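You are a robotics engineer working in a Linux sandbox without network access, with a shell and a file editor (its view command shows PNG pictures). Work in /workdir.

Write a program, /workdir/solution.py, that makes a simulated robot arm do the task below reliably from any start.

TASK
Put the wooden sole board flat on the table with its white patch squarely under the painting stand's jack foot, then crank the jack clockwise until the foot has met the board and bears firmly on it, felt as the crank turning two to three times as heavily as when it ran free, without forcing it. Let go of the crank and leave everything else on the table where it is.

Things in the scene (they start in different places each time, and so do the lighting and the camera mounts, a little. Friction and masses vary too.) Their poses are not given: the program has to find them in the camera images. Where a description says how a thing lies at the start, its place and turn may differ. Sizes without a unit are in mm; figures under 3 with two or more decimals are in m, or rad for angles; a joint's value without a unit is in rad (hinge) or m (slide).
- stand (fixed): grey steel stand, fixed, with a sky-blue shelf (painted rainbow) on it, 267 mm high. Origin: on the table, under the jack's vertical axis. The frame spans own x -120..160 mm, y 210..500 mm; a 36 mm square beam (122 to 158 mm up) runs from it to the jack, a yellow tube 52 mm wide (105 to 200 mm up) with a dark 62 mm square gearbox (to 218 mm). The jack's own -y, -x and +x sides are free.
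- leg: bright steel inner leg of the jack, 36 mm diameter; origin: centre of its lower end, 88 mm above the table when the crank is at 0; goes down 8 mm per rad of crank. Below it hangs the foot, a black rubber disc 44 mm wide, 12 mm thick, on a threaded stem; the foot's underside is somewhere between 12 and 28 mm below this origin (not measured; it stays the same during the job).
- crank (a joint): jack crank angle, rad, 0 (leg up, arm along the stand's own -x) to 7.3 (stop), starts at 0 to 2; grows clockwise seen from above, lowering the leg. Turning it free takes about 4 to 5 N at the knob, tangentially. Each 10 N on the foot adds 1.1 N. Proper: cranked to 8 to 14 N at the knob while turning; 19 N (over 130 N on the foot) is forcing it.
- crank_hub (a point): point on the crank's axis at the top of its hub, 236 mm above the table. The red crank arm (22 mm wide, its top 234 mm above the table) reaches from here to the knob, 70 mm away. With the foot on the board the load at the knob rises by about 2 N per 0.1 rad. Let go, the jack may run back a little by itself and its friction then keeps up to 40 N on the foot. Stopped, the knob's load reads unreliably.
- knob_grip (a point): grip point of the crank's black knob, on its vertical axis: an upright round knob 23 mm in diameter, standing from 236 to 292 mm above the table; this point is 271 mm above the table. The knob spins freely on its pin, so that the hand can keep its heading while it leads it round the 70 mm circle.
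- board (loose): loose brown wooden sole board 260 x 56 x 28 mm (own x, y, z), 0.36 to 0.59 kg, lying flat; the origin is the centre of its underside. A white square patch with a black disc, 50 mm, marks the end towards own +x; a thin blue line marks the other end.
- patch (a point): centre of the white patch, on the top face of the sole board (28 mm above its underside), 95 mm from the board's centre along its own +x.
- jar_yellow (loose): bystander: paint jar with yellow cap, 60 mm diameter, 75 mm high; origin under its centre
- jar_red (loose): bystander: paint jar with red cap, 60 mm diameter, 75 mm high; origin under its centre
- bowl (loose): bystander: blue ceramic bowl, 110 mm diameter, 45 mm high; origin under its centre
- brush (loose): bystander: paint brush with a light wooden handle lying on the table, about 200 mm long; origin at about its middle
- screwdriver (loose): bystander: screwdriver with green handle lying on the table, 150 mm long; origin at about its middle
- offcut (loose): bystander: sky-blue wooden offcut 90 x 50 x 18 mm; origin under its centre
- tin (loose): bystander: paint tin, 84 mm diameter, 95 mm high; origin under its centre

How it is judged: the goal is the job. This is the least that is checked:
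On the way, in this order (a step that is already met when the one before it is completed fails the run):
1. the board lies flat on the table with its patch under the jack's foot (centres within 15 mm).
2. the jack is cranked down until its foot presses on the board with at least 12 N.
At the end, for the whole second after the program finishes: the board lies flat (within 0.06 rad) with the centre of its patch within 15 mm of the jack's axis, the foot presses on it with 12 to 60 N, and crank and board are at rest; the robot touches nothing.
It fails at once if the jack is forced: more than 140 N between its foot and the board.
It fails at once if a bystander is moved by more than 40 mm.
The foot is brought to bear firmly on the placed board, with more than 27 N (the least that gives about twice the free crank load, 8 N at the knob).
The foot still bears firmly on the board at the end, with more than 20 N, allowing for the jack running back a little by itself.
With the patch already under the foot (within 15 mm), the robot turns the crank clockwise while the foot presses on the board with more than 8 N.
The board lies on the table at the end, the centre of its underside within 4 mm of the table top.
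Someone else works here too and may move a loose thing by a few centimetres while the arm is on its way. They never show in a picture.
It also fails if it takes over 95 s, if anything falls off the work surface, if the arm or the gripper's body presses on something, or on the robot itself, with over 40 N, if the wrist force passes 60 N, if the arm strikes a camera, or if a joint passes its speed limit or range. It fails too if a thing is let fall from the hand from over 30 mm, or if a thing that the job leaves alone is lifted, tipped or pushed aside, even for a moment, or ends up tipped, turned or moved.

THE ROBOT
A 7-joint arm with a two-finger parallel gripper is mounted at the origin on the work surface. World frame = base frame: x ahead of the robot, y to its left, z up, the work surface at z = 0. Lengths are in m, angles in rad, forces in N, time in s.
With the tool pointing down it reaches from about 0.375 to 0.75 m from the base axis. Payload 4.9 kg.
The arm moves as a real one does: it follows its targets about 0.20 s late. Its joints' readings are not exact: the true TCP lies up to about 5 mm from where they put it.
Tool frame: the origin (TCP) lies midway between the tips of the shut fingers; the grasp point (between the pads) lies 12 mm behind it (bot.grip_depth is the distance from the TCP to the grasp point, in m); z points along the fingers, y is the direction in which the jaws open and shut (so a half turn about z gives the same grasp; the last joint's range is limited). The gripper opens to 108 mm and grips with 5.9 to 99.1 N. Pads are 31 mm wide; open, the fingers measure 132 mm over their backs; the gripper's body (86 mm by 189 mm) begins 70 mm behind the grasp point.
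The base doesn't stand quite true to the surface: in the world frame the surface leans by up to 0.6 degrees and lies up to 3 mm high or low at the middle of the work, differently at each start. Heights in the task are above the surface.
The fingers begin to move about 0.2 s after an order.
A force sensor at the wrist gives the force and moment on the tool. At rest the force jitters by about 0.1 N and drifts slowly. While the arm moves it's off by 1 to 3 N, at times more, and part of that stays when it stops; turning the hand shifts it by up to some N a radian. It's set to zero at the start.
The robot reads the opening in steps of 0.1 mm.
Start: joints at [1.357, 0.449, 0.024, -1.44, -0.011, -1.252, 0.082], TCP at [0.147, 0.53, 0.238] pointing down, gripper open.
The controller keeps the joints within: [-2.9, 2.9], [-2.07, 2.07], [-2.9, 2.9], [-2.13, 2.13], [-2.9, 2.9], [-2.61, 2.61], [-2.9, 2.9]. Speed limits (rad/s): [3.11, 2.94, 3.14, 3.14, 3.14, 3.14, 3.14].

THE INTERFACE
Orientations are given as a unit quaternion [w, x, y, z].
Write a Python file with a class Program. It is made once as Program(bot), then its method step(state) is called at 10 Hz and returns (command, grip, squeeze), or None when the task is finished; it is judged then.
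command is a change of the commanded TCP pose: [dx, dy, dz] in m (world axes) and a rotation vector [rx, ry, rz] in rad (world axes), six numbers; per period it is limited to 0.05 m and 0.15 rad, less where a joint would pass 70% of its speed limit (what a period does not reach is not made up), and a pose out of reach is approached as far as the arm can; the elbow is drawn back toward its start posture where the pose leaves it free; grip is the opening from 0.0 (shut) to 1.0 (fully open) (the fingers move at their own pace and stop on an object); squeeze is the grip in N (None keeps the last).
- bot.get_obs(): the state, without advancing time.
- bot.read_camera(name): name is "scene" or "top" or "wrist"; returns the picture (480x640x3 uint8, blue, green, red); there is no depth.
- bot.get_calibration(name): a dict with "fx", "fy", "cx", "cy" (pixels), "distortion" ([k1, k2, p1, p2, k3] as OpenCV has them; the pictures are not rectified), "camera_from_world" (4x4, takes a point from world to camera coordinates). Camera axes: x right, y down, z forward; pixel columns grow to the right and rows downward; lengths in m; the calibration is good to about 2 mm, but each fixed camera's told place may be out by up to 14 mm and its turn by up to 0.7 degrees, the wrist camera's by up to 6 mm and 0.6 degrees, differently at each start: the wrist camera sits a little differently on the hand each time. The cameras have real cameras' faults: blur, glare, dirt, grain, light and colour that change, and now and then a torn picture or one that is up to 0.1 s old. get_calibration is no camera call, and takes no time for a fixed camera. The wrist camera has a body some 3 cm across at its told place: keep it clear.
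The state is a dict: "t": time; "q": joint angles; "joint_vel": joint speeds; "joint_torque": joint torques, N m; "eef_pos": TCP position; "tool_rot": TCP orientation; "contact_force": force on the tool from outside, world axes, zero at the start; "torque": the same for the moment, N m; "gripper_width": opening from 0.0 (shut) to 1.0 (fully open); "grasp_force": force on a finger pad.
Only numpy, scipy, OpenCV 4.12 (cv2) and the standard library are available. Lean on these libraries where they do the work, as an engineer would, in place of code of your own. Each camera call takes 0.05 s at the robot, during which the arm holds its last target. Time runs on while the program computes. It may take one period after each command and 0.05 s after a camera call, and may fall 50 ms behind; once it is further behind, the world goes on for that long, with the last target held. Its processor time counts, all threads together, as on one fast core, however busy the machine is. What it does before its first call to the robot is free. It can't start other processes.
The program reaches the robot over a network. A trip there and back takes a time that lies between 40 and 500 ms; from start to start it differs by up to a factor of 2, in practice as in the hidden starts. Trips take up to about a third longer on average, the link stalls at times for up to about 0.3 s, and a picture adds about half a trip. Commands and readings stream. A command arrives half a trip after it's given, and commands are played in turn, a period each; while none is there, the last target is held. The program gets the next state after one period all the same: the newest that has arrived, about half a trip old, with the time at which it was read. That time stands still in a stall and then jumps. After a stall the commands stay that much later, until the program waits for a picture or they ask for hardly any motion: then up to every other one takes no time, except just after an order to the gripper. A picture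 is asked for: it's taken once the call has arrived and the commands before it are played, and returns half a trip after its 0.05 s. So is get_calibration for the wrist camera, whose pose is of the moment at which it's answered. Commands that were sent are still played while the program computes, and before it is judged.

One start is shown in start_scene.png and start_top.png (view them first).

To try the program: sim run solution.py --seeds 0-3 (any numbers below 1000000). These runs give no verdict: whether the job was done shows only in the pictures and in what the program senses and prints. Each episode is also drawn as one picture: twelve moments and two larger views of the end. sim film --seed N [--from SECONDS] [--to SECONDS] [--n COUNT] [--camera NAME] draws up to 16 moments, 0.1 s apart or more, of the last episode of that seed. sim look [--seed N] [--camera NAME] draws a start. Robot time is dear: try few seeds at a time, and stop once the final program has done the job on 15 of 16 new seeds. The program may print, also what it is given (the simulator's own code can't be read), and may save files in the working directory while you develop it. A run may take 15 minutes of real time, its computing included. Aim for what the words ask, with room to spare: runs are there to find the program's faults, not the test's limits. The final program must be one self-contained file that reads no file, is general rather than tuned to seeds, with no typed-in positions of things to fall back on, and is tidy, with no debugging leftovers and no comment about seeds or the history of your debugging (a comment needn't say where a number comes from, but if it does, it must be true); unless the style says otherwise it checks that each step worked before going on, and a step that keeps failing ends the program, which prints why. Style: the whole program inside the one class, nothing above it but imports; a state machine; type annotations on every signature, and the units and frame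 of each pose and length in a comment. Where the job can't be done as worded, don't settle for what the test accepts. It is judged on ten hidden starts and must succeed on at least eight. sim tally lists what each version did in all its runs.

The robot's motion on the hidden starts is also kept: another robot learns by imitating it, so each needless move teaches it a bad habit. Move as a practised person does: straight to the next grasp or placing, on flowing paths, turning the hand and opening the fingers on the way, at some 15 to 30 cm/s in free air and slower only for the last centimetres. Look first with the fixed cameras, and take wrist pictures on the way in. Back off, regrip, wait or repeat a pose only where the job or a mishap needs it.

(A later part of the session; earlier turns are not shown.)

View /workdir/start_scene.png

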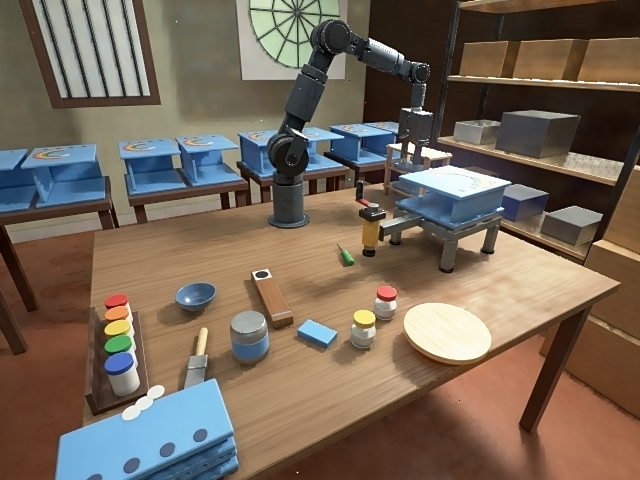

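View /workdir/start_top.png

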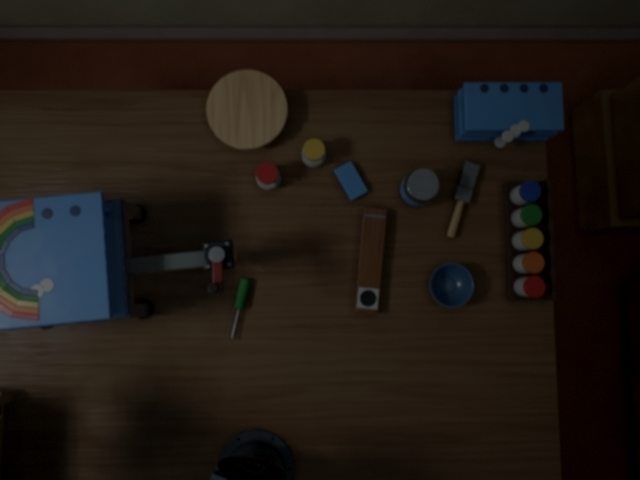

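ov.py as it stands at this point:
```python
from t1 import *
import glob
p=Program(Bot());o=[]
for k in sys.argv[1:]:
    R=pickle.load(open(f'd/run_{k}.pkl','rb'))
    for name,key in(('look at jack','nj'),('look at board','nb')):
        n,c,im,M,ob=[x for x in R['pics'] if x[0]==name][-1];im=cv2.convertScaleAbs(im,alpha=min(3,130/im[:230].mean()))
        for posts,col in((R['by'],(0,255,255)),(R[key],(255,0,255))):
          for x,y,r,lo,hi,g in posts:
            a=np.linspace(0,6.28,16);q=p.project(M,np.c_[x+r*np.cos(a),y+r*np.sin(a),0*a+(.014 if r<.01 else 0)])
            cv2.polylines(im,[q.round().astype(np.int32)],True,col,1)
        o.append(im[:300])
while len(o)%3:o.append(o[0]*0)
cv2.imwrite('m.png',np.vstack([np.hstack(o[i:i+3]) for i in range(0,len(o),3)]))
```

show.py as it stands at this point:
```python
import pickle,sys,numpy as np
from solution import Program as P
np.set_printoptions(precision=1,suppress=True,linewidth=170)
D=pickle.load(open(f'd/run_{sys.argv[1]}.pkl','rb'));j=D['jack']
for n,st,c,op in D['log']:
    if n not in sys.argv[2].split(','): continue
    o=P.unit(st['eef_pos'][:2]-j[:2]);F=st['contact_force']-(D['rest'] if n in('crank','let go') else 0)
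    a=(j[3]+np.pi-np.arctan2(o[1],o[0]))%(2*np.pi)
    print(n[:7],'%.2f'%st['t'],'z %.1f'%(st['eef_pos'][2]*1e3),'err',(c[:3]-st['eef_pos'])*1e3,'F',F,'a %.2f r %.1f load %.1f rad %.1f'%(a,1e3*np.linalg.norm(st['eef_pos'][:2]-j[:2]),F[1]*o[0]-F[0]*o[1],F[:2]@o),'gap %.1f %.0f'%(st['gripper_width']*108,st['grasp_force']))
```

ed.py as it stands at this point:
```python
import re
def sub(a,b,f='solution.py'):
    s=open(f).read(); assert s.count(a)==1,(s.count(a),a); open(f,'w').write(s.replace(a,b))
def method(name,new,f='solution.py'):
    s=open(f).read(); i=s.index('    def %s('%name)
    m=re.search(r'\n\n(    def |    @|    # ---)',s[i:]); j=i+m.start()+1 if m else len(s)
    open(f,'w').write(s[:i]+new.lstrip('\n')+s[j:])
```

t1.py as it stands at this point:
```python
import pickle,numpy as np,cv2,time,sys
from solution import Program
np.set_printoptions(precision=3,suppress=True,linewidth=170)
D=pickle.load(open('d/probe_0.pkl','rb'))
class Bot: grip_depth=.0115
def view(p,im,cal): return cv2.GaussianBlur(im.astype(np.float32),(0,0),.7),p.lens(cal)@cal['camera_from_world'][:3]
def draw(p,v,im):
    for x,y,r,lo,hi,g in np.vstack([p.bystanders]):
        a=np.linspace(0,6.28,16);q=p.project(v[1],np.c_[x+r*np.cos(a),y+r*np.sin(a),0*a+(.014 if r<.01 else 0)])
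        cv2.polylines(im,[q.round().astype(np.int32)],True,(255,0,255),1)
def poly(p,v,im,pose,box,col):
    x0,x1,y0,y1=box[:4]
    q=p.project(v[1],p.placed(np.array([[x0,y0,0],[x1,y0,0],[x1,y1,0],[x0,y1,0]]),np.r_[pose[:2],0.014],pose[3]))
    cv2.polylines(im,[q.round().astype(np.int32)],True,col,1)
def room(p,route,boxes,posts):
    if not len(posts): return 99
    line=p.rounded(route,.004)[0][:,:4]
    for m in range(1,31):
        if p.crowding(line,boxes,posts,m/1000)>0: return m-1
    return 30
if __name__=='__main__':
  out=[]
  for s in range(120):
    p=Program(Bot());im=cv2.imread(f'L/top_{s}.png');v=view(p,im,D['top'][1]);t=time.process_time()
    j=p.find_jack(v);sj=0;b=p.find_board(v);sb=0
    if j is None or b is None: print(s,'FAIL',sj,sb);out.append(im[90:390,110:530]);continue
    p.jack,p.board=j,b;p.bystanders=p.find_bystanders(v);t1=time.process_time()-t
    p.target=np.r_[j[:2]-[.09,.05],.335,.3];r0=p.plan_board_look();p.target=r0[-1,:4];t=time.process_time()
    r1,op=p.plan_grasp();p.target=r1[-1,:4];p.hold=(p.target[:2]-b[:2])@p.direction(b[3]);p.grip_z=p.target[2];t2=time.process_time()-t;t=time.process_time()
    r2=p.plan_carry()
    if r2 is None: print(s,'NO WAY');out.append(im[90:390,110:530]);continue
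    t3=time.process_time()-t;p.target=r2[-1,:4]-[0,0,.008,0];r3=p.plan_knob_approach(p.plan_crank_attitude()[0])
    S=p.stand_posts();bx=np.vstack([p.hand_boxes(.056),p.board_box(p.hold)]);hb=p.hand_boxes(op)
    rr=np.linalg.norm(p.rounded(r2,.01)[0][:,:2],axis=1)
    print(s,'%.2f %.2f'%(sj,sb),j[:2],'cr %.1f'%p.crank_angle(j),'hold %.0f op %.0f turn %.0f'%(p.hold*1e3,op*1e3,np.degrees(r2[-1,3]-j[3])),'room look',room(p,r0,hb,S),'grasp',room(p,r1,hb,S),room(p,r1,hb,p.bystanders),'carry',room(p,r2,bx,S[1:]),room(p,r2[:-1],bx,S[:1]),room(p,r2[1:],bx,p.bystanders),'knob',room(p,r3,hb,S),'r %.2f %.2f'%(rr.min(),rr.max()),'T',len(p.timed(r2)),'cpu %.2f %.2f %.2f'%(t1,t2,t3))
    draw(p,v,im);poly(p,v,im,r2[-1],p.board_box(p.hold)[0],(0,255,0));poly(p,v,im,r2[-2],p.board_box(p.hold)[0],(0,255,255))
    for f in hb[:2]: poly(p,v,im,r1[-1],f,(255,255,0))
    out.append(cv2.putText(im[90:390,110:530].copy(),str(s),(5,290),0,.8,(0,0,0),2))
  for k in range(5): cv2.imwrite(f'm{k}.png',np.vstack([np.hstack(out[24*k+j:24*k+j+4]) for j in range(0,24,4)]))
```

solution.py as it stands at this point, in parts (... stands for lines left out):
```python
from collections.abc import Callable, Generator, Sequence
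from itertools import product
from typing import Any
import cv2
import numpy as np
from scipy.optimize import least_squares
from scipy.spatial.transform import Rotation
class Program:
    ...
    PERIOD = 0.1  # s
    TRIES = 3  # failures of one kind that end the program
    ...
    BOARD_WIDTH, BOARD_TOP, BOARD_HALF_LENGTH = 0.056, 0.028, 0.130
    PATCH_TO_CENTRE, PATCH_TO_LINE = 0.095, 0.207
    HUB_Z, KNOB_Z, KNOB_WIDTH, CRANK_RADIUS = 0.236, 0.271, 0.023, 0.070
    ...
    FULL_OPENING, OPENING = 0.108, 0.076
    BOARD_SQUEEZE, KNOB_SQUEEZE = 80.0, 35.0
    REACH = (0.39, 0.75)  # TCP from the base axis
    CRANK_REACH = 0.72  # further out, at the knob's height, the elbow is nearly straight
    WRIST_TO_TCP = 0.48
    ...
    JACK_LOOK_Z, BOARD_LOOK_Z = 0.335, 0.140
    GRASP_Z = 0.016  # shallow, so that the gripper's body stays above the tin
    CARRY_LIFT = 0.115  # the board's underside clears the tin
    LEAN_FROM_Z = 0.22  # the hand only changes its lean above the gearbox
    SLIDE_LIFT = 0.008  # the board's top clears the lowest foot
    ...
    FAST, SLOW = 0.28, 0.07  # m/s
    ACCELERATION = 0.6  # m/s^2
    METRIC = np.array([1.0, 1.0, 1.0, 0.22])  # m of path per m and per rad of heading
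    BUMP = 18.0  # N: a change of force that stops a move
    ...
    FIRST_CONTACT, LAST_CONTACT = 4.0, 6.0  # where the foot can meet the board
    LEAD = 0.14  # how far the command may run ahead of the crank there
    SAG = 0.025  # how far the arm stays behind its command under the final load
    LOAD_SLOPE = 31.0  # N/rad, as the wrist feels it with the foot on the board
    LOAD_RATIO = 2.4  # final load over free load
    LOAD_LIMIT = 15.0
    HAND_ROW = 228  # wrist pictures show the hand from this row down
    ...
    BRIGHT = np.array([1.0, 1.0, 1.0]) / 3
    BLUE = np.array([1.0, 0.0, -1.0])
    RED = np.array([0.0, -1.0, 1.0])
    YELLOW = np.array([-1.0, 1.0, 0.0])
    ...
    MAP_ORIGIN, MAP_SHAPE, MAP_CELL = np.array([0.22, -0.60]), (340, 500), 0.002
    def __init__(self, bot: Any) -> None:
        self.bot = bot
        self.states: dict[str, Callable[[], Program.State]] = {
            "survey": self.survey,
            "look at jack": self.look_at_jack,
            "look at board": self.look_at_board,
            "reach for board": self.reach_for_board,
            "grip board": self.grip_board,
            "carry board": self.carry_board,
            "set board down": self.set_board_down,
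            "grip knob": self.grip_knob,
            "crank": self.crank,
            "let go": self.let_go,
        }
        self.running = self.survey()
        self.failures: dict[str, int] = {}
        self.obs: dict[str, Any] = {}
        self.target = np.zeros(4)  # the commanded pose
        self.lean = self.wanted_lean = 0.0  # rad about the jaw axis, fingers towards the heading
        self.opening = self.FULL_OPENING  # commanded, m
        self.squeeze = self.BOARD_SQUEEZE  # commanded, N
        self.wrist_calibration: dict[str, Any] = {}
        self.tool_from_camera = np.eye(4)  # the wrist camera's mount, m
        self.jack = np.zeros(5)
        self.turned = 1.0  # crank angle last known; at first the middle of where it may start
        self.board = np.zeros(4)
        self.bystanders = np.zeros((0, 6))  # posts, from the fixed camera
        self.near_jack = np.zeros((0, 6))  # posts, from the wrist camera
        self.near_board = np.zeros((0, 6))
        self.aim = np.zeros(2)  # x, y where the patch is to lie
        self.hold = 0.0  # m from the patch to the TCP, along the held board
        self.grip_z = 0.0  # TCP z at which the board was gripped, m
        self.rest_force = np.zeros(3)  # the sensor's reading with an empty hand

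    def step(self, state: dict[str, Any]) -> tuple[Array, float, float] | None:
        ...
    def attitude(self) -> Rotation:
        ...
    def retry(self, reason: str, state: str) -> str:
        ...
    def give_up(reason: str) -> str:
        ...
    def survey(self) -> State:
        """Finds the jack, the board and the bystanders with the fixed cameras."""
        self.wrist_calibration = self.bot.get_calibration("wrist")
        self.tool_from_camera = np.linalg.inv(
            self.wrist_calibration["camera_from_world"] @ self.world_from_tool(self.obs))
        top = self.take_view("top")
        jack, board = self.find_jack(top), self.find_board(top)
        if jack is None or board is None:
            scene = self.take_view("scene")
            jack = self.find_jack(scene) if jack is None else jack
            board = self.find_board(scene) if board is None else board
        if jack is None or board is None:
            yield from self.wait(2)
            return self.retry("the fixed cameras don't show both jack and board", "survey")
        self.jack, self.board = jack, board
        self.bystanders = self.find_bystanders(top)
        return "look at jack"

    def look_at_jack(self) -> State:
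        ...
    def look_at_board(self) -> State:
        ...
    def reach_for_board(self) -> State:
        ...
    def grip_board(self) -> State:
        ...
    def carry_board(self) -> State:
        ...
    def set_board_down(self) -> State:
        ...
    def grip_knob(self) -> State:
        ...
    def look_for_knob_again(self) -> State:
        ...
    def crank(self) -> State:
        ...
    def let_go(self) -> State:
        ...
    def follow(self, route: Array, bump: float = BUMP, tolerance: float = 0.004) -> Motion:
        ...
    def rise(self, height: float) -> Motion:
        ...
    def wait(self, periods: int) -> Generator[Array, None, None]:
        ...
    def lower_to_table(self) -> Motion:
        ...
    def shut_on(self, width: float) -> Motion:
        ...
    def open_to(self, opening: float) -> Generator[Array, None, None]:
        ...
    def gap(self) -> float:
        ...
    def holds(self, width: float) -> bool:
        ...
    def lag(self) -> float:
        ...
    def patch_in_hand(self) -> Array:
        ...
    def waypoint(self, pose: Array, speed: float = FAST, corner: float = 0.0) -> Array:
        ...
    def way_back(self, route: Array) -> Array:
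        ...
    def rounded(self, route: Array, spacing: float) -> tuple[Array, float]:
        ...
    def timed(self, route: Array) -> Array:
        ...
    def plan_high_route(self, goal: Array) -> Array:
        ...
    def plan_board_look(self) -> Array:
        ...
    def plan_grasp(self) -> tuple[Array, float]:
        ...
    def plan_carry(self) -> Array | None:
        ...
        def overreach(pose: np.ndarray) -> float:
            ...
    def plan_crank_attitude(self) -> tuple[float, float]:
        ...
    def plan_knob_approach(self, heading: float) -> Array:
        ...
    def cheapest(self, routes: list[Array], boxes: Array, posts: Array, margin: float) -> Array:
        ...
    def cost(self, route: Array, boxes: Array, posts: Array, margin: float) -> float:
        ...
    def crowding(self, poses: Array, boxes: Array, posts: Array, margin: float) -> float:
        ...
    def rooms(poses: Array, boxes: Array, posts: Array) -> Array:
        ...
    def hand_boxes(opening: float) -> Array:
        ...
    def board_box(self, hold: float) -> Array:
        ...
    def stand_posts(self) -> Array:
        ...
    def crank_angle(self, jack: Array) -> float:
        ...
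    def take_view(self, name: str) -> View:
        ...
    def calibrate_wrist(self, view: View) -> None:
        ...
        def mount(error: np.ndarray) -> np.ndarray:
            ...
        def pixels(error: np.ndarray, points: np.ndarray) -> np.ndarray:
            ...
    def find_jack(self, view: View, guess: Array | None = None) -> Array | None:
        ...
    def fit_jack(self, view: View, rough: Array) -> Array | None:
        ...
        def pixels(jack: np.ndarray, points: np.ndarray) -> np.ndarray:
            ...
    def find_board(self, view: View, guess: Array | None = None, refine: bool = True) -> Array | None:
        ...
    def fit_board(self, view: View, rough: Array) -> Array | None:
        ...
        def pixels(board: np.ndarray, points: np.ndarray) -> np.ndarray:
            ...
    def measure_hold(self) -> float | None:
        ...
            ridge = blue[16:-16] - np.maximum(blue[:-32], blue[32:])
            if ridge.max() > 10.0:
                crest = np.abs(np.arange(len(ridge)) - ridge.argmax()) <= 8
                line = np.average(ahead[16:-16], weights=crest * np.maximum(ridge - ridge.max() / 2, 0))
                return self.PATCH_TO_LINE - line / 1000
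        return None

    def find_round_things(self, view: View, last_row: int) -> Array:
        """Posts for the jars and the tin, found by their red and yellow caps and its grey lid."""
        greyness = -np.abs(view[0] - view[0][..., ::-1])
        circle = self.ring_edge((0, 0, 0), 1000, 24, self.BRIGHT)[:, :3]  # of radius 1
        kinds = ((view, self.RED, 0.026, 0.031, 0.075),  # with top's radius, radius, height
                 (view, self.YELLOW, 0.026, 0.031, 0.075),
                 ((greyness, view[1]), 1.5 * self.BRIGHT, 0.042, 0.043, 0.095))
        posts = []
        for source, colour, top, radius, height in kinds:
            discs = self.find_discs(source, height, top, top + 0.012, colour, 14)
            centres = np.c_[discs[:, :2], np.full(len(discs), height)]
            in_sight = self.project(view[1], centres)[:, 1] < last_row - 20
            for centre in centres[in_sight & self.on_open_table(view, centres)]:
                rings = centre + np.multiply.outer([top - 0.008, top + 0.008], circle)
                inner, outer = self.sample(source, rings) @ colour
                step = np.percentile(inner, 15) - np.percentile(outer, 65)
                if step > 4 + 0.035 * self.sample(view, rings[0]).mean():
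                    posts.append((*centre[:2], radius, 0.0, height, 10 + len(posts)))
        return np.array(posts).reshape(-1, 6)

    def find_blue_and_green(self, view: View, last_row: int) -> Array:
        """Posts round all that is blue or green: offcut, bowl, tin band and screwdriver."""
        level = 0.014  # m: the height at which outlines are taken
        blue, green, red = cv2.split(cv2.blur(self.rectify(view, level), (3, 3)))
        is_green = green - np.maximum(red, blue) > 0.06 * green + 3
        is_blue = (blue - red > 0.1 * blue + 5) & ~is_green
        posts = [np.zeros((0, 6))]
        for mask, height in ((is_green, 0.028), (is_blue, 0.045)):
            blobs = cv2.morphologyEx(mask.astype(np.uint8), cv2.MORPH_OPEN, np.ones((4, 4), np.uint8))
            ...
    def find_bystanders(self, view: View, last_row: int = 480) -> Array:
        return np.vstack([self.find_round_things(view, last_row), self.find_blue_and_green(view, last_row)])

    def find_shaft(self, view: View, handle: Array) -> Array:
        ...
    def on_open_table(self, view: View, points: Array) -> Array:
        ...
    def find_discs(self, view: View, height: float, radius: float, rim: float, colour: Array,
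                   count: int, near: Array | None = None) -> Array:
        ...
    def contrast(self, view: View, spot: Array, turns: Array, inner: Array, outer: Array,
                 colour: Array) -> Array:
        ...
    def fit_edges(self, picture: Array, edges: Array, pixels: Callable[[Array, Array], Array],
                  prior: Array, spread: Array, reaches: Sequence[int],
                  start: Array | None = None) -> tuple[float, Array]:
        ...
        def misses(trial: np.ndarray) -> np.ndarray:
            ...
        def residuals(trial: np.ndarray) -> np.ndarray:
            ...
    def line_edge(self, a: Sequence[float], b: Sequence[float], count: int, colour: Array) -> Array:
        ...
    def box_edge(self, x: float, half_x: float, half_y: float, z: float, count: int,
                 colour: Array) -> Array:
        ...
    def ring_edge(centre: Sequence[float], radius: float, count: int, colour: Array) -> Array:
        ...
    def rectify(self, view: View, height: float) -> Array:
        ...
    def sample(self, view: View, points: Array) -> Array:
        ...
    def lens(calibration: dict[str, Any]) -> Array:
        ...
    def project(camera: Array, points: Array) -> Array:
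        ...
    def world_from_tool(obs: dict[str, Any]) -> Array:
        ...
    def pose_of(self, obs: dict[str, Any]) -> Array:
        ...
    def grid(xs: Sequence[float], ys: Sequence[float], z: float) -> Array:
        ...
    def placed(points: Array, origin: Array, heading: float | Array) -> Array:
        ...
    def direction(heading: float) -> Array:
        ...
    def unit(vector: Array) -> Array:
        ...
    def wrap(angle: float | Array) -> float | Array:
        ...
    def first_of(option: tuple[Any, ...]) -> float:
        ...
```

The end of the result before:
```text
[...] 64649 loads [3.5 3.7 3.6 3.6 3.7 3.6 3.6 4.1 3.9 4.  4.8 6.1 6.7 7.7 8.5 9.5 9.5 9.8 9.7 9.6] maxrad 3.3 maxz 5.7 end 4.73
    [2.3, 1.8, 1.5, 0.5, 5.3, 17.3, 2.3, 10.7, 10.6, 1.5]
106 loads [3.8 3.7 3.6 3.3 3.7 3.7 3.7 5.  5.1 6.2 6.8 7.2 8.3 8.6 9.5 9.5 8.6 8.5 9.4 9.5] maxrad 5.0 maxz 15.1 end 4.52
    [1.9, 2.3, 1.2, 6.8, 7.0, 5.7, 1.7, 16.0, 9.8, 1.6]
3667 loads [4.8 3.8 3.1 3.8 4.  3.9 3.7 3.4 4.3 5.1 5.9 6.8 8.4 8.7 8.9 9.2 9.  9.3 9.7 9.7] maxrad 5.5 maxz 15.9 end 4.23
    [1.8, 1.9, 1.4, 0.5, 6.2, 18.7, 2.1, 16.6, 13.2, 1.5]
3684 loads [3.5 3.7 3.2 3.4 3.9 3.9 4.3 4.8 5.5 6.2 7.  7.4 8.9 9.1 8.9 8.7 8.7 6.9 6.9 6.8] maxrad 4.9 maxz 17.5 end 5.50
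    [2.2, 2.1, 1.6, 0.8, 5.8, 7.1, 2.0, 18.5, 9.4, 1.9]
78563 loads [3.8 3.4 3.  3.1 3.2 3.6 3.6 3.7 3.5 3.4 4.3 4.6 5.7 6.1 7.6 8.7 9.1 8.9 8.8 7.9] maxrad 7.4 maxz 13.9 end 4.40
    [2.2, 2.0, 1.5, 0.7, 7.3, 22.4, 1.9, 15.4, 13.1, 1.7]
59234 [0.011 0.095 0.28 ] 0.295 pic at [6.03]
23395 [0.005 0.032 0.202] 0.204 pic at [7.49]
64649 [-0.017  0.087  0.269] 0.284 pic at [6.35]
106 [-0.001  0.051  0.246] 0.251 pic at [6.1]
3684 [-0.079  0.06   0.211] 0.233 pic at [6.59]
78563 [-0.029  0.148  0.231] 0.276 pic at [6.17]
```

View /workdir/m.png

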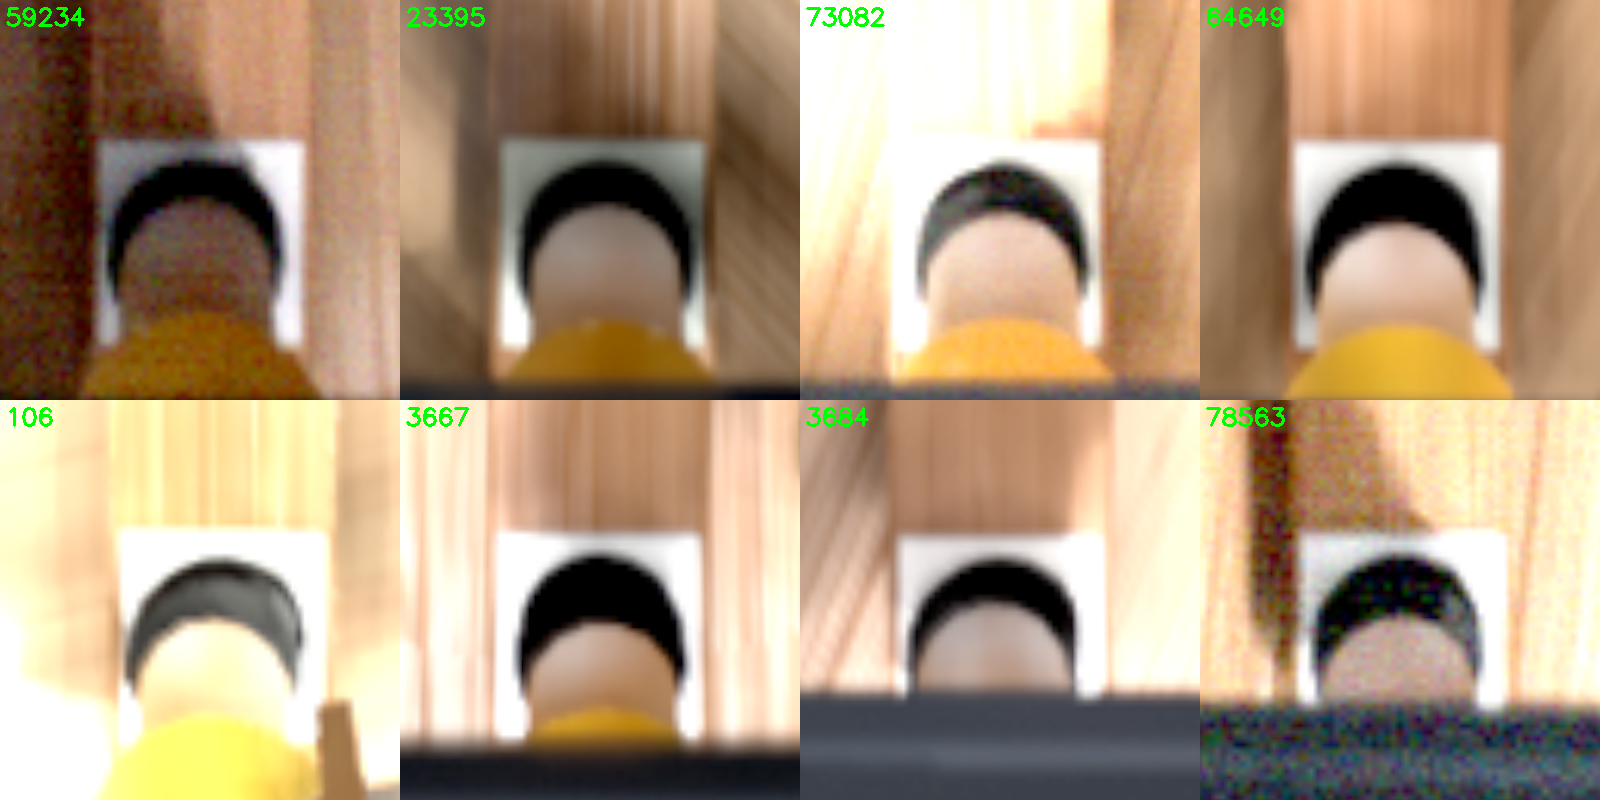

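```bash
cd /workdir; cat > diff.py <<'E'
import re,pickle,cv2,numpy as np,sys,subprocess,os
log=open('last.log').read();o=[]
for s,f in re.findall(r'seed (\d+) drawn, picture: (\S+)',log):
    if not os.path.exists(f'L/top_{s}.png'): os.rename(subprocess.run(['sim','look','--seed',s,'--camera','top'],capture_output=True,text=True).stdout.split()[1],f'L/top_{s}.png')
    a=cv2.imread(f'L/top_{s}.png');b=cv2.resize(cv2.imread(f)[675:,600:],(640,480),interpolation=cv2.INTER_CUBIC)
    e=cv2.Canny(cv2.GaussianBlur(cv2.convertScaleAbs(a,alpha=120/a.mean()),(0,0),1),30,70)
    b[e>0]=(0,255,0);o.append(cv2.putText(b[90:400,130:560].copy(),s,(5,300),0,.8,(255,255,255),2))
while len(o)%4:o.append(o[0]*0)
cv2.imwrite('m2.png',np.vstack([np.hstack(o[i:i+4]) for i in range(0,len(o),4)]))
E
python3 diff.py; python3 ov.py 106 73082 59234; python3 show.py 73082 "grip board,grip knob" | cut -c1-110 | head -24; grep 1004 last.log
```

View /workdir/m2.png

View /workdir/m.png

```text
grip bo 8.03 z 20.5 err [ 0.  -0.1 -2. ] F [-0.1 -0.2  0. ] a 4.80 r 423.7 load -0.0 rad 0.2 gap 76.0 0
grip bo 8.12 z 19.6 err [-0.1 -0.1 -1.1] F [-0.2 -0.3  0. ] a 4.80 r 423.8 load -0.2 rad 0.4 gap 76.0 0
grip bo 8.22 z 18.9 err [-0.1 -0.1 -0.4] F [-0.1 -0.5 -0.1] a 4.80 r 423.7 load -0.0 rad 0.5 gap 76.0 0
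grip bo 8.33 z 18.3 err [ 0.1 -0.3  0.2] F [-0.6 -0.2 -0. ] a 4.80 r 423.6 load -0.5 rad 0.3 gap 76.0 0
grip bo 8.43 z 18.3 err [ 0.1 -0.3  0.2] F [-0.6 -0.3 -0. ] a 4.80 r 423.6 load -0.5 rad 0.4 gap 76.0 0
grip bo 8.53 z 18.5 err [-0.  -0.2  0. ] F [-0.6 -0.2  0.1] a 4.80 r 423.6 load -0.6 rad 0.4 gap 69.7 0
grip bo 8.63 z 18.6 err [-0.1 -0.3 -0.1] F [-0.   5.4  0.2] a 4.80 r 423.6 load -1.4 rad -5.2 gap 56.3 2
grip kn 15.24 z 16.8 err [-0.1 -0.1  3.3] F [-0.7  0.2  0.1] a 4.28 r 118.5 load -0.6 rad -0.4 gap 68.1 0
grip kn 15.50 z 17.2 err [-0.1 -0.2 11.1] F [-0.5 -0.  -0.1] a 4.28 r 118.4 load -0.4 rad -0.1 gap 76.0 0
grip kn 15.59 z 17.6 err [-0.3 -0.1 24.4] F [-0.7  0.1 -0.5] a 4.27 r 118.5 load -0.7 rad -0.3 gap 76.0 0
grip kn 15.69 z 19.5 err [ 0.3 -0.2 41.8] F [-0.6 -0.2 -0.6] a 4.28 r 118.3 load -0.6 rad 0.0 gap 76.0 0
grip kn 15.80 z 25.8 err [ 1.  -0.3 60.2] F [-0.8 -0.2 -1. ] a 4.28 r 118.0 load -0.8 rad -0.1 gap 76.0 0
grip kn 15.90 z 37.6 err [ 0.5 -0.3 75.3] F [-0.8  0.5 -0.7] a 4.28 r 118.2 load -0.7 rad -0.7 gap 76.0 0
grip kn 16.00 z 54.7 err [ 0.  -0.2 85. ] F [-1.5 -0.1 -0. ] a 4.28 r 118.3 load -1.4 rad -0.3 gap 76.0 0
grip kn 16.10 z 76.5 err [-0.3 -0.2 90. ] F [-1.5 -1.3 -1.1] a 4.27 r 118.5 load -1.8 rad 0.9 gap 76.0 0
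grip kn 16.20 z 101.6 err [-0.7 -0.2 91.8] F [-0.7 -0.3  0.2] a 4.27 r 118.6 load -0.8 rad 0.1 gap 76.0 0
grip kn 16.30 z 127.9 err [-1.  -0.2 91.4] F [-1.2 -1.  -0.3] a 4.27 r 118.7 load -1.4 rad 0.6 gap 76.0 0
grip kn 16.39 z 152.4 err [-1.5  0.7 87.7] F [-1.   0.1 -0.4] a 4.27 r 118.7 load -0.9 rad -0.4 gap 76.0 0
grip kn 16.50 z 180.6 err [-4.   5.1 75.4] F [ 0.5 -0.2 -0. ] a 4.27 r 118.7 load 0.4 rad 0.4 gap 76.0 0
grip kn 16.60 z 205.5 err [-8.  12.9 61.6] F [-1.2  0.9  0.1] a 4.27 r 118.6 load -0.9 rad -1.2 gap 76.0 0
grip kn 16.70 z 227.8 err [-13.7  23.8  46.4] F [-1.5 -0.4 -0.3] a 4.27 r 117.8 load -1.6 rad -0.1 gap 76.0 0
grip kn 16.80 z 246.0 err [-20.1  37.   31.4] F [-0.5 -0.4  0.4] a 4.28 r 114.9 load -0.6 rad 0.2 gap 76.0 0
grip kn 16.90 z 259.6 err [-27.   50.9  17.9] F [-0.9 -0.6 -0.4] a 4.30 r 108.5 load -1.0 rad 0.3 gap 76.0 0
grip kn 16.99 z 268.4 err [-35.   65.3   9.1] F [-0.1 -0.2 -0. ] a 4.32 r 98.7 load -0.1 rad 0.2 gap 76.0 0
seed 1004: ran (30.19 s, 0.38 s of it while the program computed)
seed 1004 drawn, picture: /workdir/pics/film_27_1004.png
```

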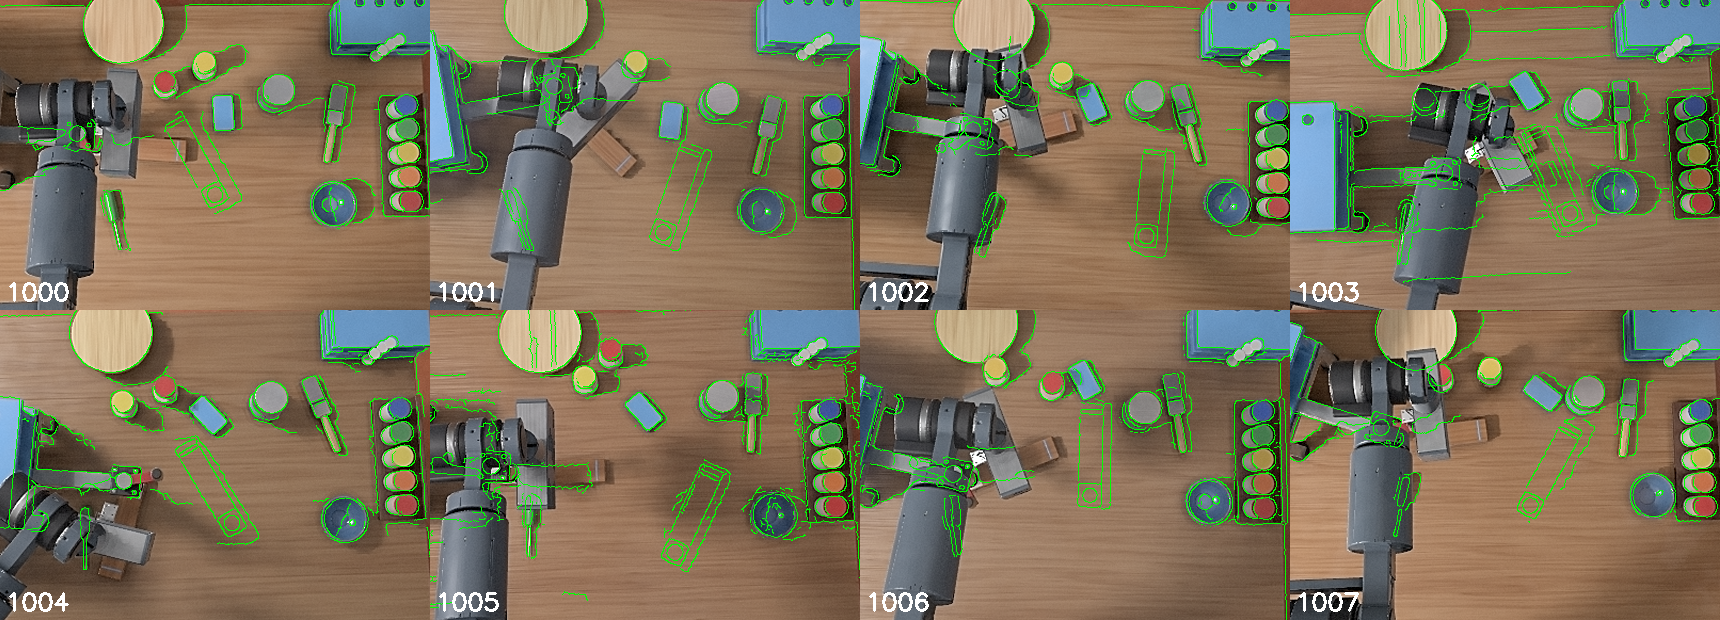

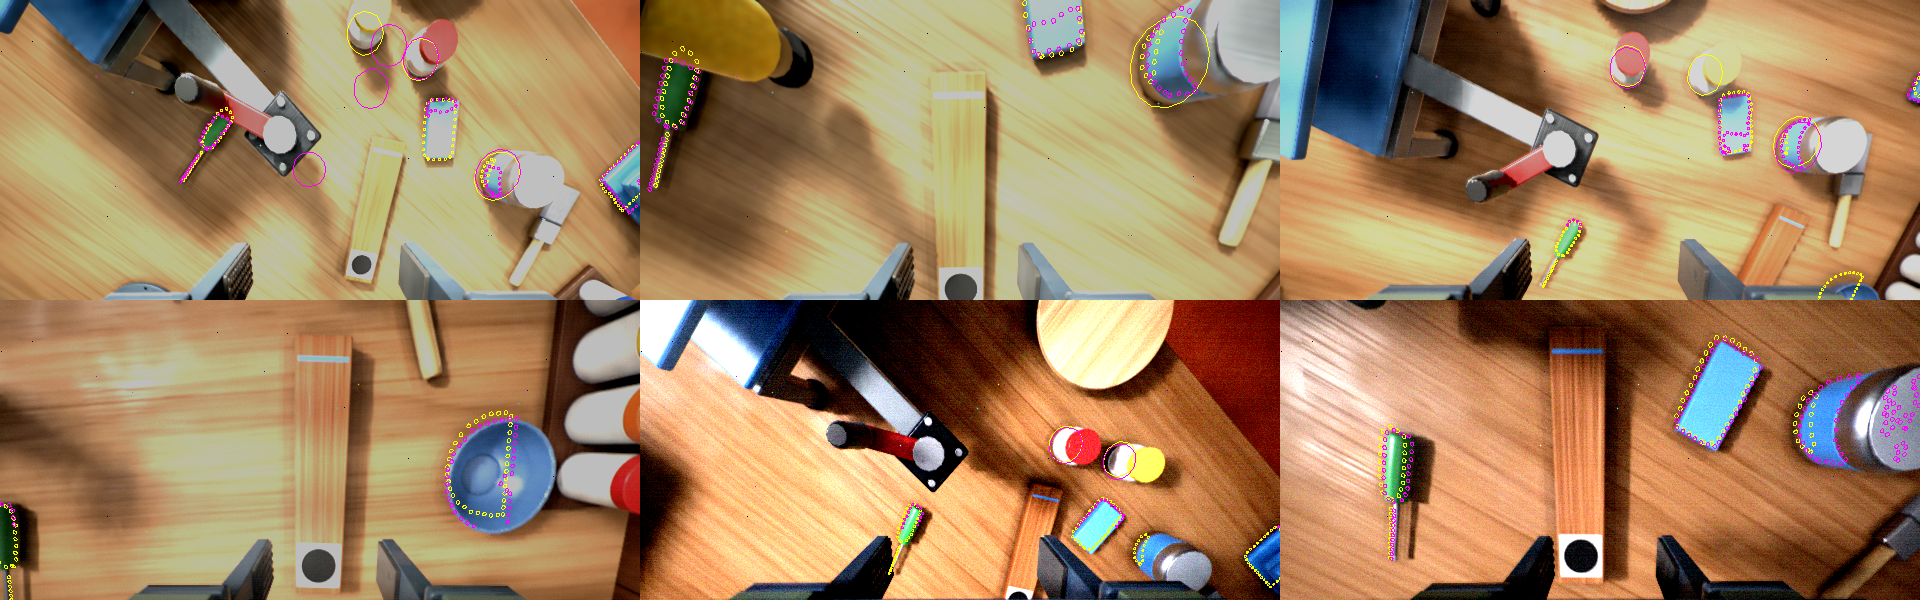

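```bash
cd /workdir; cat > t5.py <<'E'
from t1 import *
import glob,collections
C=collections.Counter();odd=[]
for s in list(range(120)):
    p=Program(Bot());v=view(p,cv2.imread(f'L/top_{s}.png'),D['top'][1]);p.jack=p.find_jack(v);p.board=p.find_board(v)
    r=p.find_round_things(v,480);k=(int((r[:,4]<.08).sum()),int((r[:,4]>.08).sum()));C[k]+=1
    if k[0]!=2: odd.append((s,k))
print(C,odd)
for f in sorted(glob.glob('d/run_*')):
    R=pickle.load(open(f,'rb'));p=Program(Bot());p.jack=R['jack'];p.board=R['board']
    J=[x for x in R['pics'] if x[0]=='look at jack'][-1];r=p.find_round_things((cv2.GaussianBlur(J[2].astype(np.float32),(0,0),.7),J[3]),228)
    by=R['by'][R['by'][:,2]>.02];print(f[6:11],[(int(x[4]*1000),int(1000*np.linalg.norm(by[:,:2]-x[:2],axis=1).min())) for x in r],end='; ')
E
python3 t5.py; cat > e9.py <<'E'
from ed import *
method('find_round_things','''
    def find_round_things(self, view: View, last_row: int) -> Array:
        """Posts for the jars and the tin, found by their red and yellow caps and its grey lid."""
        greyness = -np.abs(view[0] - view[0][..., ::-1])
        circle = self.ring_edge((0, 0, 0), 1000, 24, self.BRIGHT)[:, :3]  # of radius 1
        kinds = ((view, self.RED, 0.026, 0.031, 0.075),  # with top's radius, radius, height
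                 (view, self.YELLOW, 0.026, 0.031, 0.075),
                 ((greyness, view[1]), 1.5 * self.BRIGHT, 0.042, 0.043, 0.095))
        posts = []
        for source, colour, top, radius, height in kinds:
            # Overexposed wood turns yellow, so a cap must outdo the table as well as its rim.
            wood = np.percentile(source[0][:last_row:4, ::4] @ colour, 90)
            least = 1.15 * wood if colour is self.YELLOW else -np.inf
            discs = self.find_discs(source, height, top, top + 0.012, colour, 14)
            centres = np.c_[discs[:, :2], np.full(len(discs), height)]
            in_sight = self.project(view[1], centres)[:, 1] < last_row - 20
            for centre in centres[in_sight & self.on_open_table(view, centres)]:
                rings = centre + np.multiply.outer([top - 0.008, top + 0.008], circle)
                inner, outer = self.sample(source, rings) @ colour
                step = np.percentile(inner, 15) - np.percentile(outer, 65)
                if step > 4 + 0.035 * self.sample(view, rings[0]).mean() and np.median(inner) > least:
                    posts.append((*centre[:2], radius, 0.0, height, 10 + len(posts)))
        return np.array(posts).reshape(-1, 6)
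''')
E
python3 e9.py; echo; echo; python3 t5.py
```

```text
Counter({(2, 1): 97, (2, 0): 14, (1, 1): 3, (3, 1): 3, (1, 2): 1, (2, 2): 1, (0, 1): 1}) [(11, (1, 1)), (18, (1, 1)), (37, (1, 2)), (51, (3, 1)), (54, (3, 1)), (56, (1, 1)), (59, (3, 1)), (116, (0, 1))]
106.p [(75, 1), (75, 237), (75, 83), (75, 45), (95, 4)]; 23395 [(75, 6), (75, 3), (95, 9)]; 3667. []; 3684. [(75, 8), (95, 6)]; 53773 [(75, 2)]; 59234 [(75, 2), (75, 4)]; 63491 []; 64649 [(75, 3), (75, 3), (95, 13), (95, 95)]; 72104 [(75, 5), (75, 7)]; 73082 [(75, 3), (95, 9)]; 76752 [(75, 3)]; 78563 [(75, 6)]; 79284 []; 80782 [(75, 1)]; 83690 [(75, 2), (75, 0)]; 90894 [(95, 15)]; 93309 [(75, 0), (75, 0), (95, 11)]; 

Counter({(2, 1): 98, (2, 0): 14, (1, 1): 3, (3, 1): 2, (1, 2): 1, (2, 2): 1, (0, 1): 1}) [(11, (1, 1)), (18, (1, 1)), (37, (1, 2)), (51, (3, 1)), (56, (1, 1)), (59, (3, 1)), (116, (0, 1))]
106.p [(75, 1), (75, 237), (75, 83), (95, 4)]; 23395 [(75, 6), (75, 3), (95, 9)]; 3667. []; 3684. [(75, 8), (95, 6)]; 53773 [(75, 2)]; 59234 [(75, 2), (75, 4)]; 63491 []; 64649 [(75, 3), (75, 3), (95, 13), (95, 95)]; 72104 [(75, 5), (75, 7)]; 73082 [(75, 3), (95, 9)]; 76752 [(75, 3)]; 78563 [(75, 6)]; 79284 []; 80782 [(75, 1)]; 83690 [(75, 2), (75, 0)]; 90894 [(95, 15)]; 93309 [(75, 0), (75, 0), (95, 11)];
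```

```bash
cd /workdir; cat > e10.py <<'E'
from ed import *
sub("# Overexposed wood turns yellow, so a cap must outdo the table as well as its rim.","# Overexposed wood is mottled red and yellow: a cap must outdo the table, not just its rim.")
sub("least = 1.15 * wood if colour is self.YELLOW else -np.inf","least = 1.25 * wood if source is view else -np.inf")
E
python3 e10.py; python3 t5.py;  OMP_NUM_THREADS=1 python3 t1.py > t1.log; grep -c room t1.log; grep -v room t1.log
```

```text
Counter({(2, 1): 99, (2, 0): 14, (1, 1): 3, (0, 1): 2, (1, 2): 1, (2, 2): 1}) [(11, (1, 1)), (18, (1, 1)), (37, (1, 2)), (54, (1, 1)), (56, (0, 1)), (116, (0, 1))]
106.p [(75, 1), (95, 4)]; 23395 [(75, 6), (75, 3), (95, 9)]; 3667. []; 3684. [(75, 8), (95, 6)]; 53773 [(75, 2)]; 59234 [(75, 2), (75, 4)]; 63491 []; 64649 [(75, 3), (75, 3), (95, 13), (95, 95)]; 72104 [(75, 5), (75, 7)]; 73082 [(75, 3), (95, 9)]; 76752 [(75, 3)]; 78563 [(75, 6)]; 79284 []; 80782 [(75, 1)]; 83690 [(75, 2), (75, 0)]; 90894 [(95, 15)]; 93309 [(75, 0), (75, 0), (95, 11)]; 119
63 NO WAY
```

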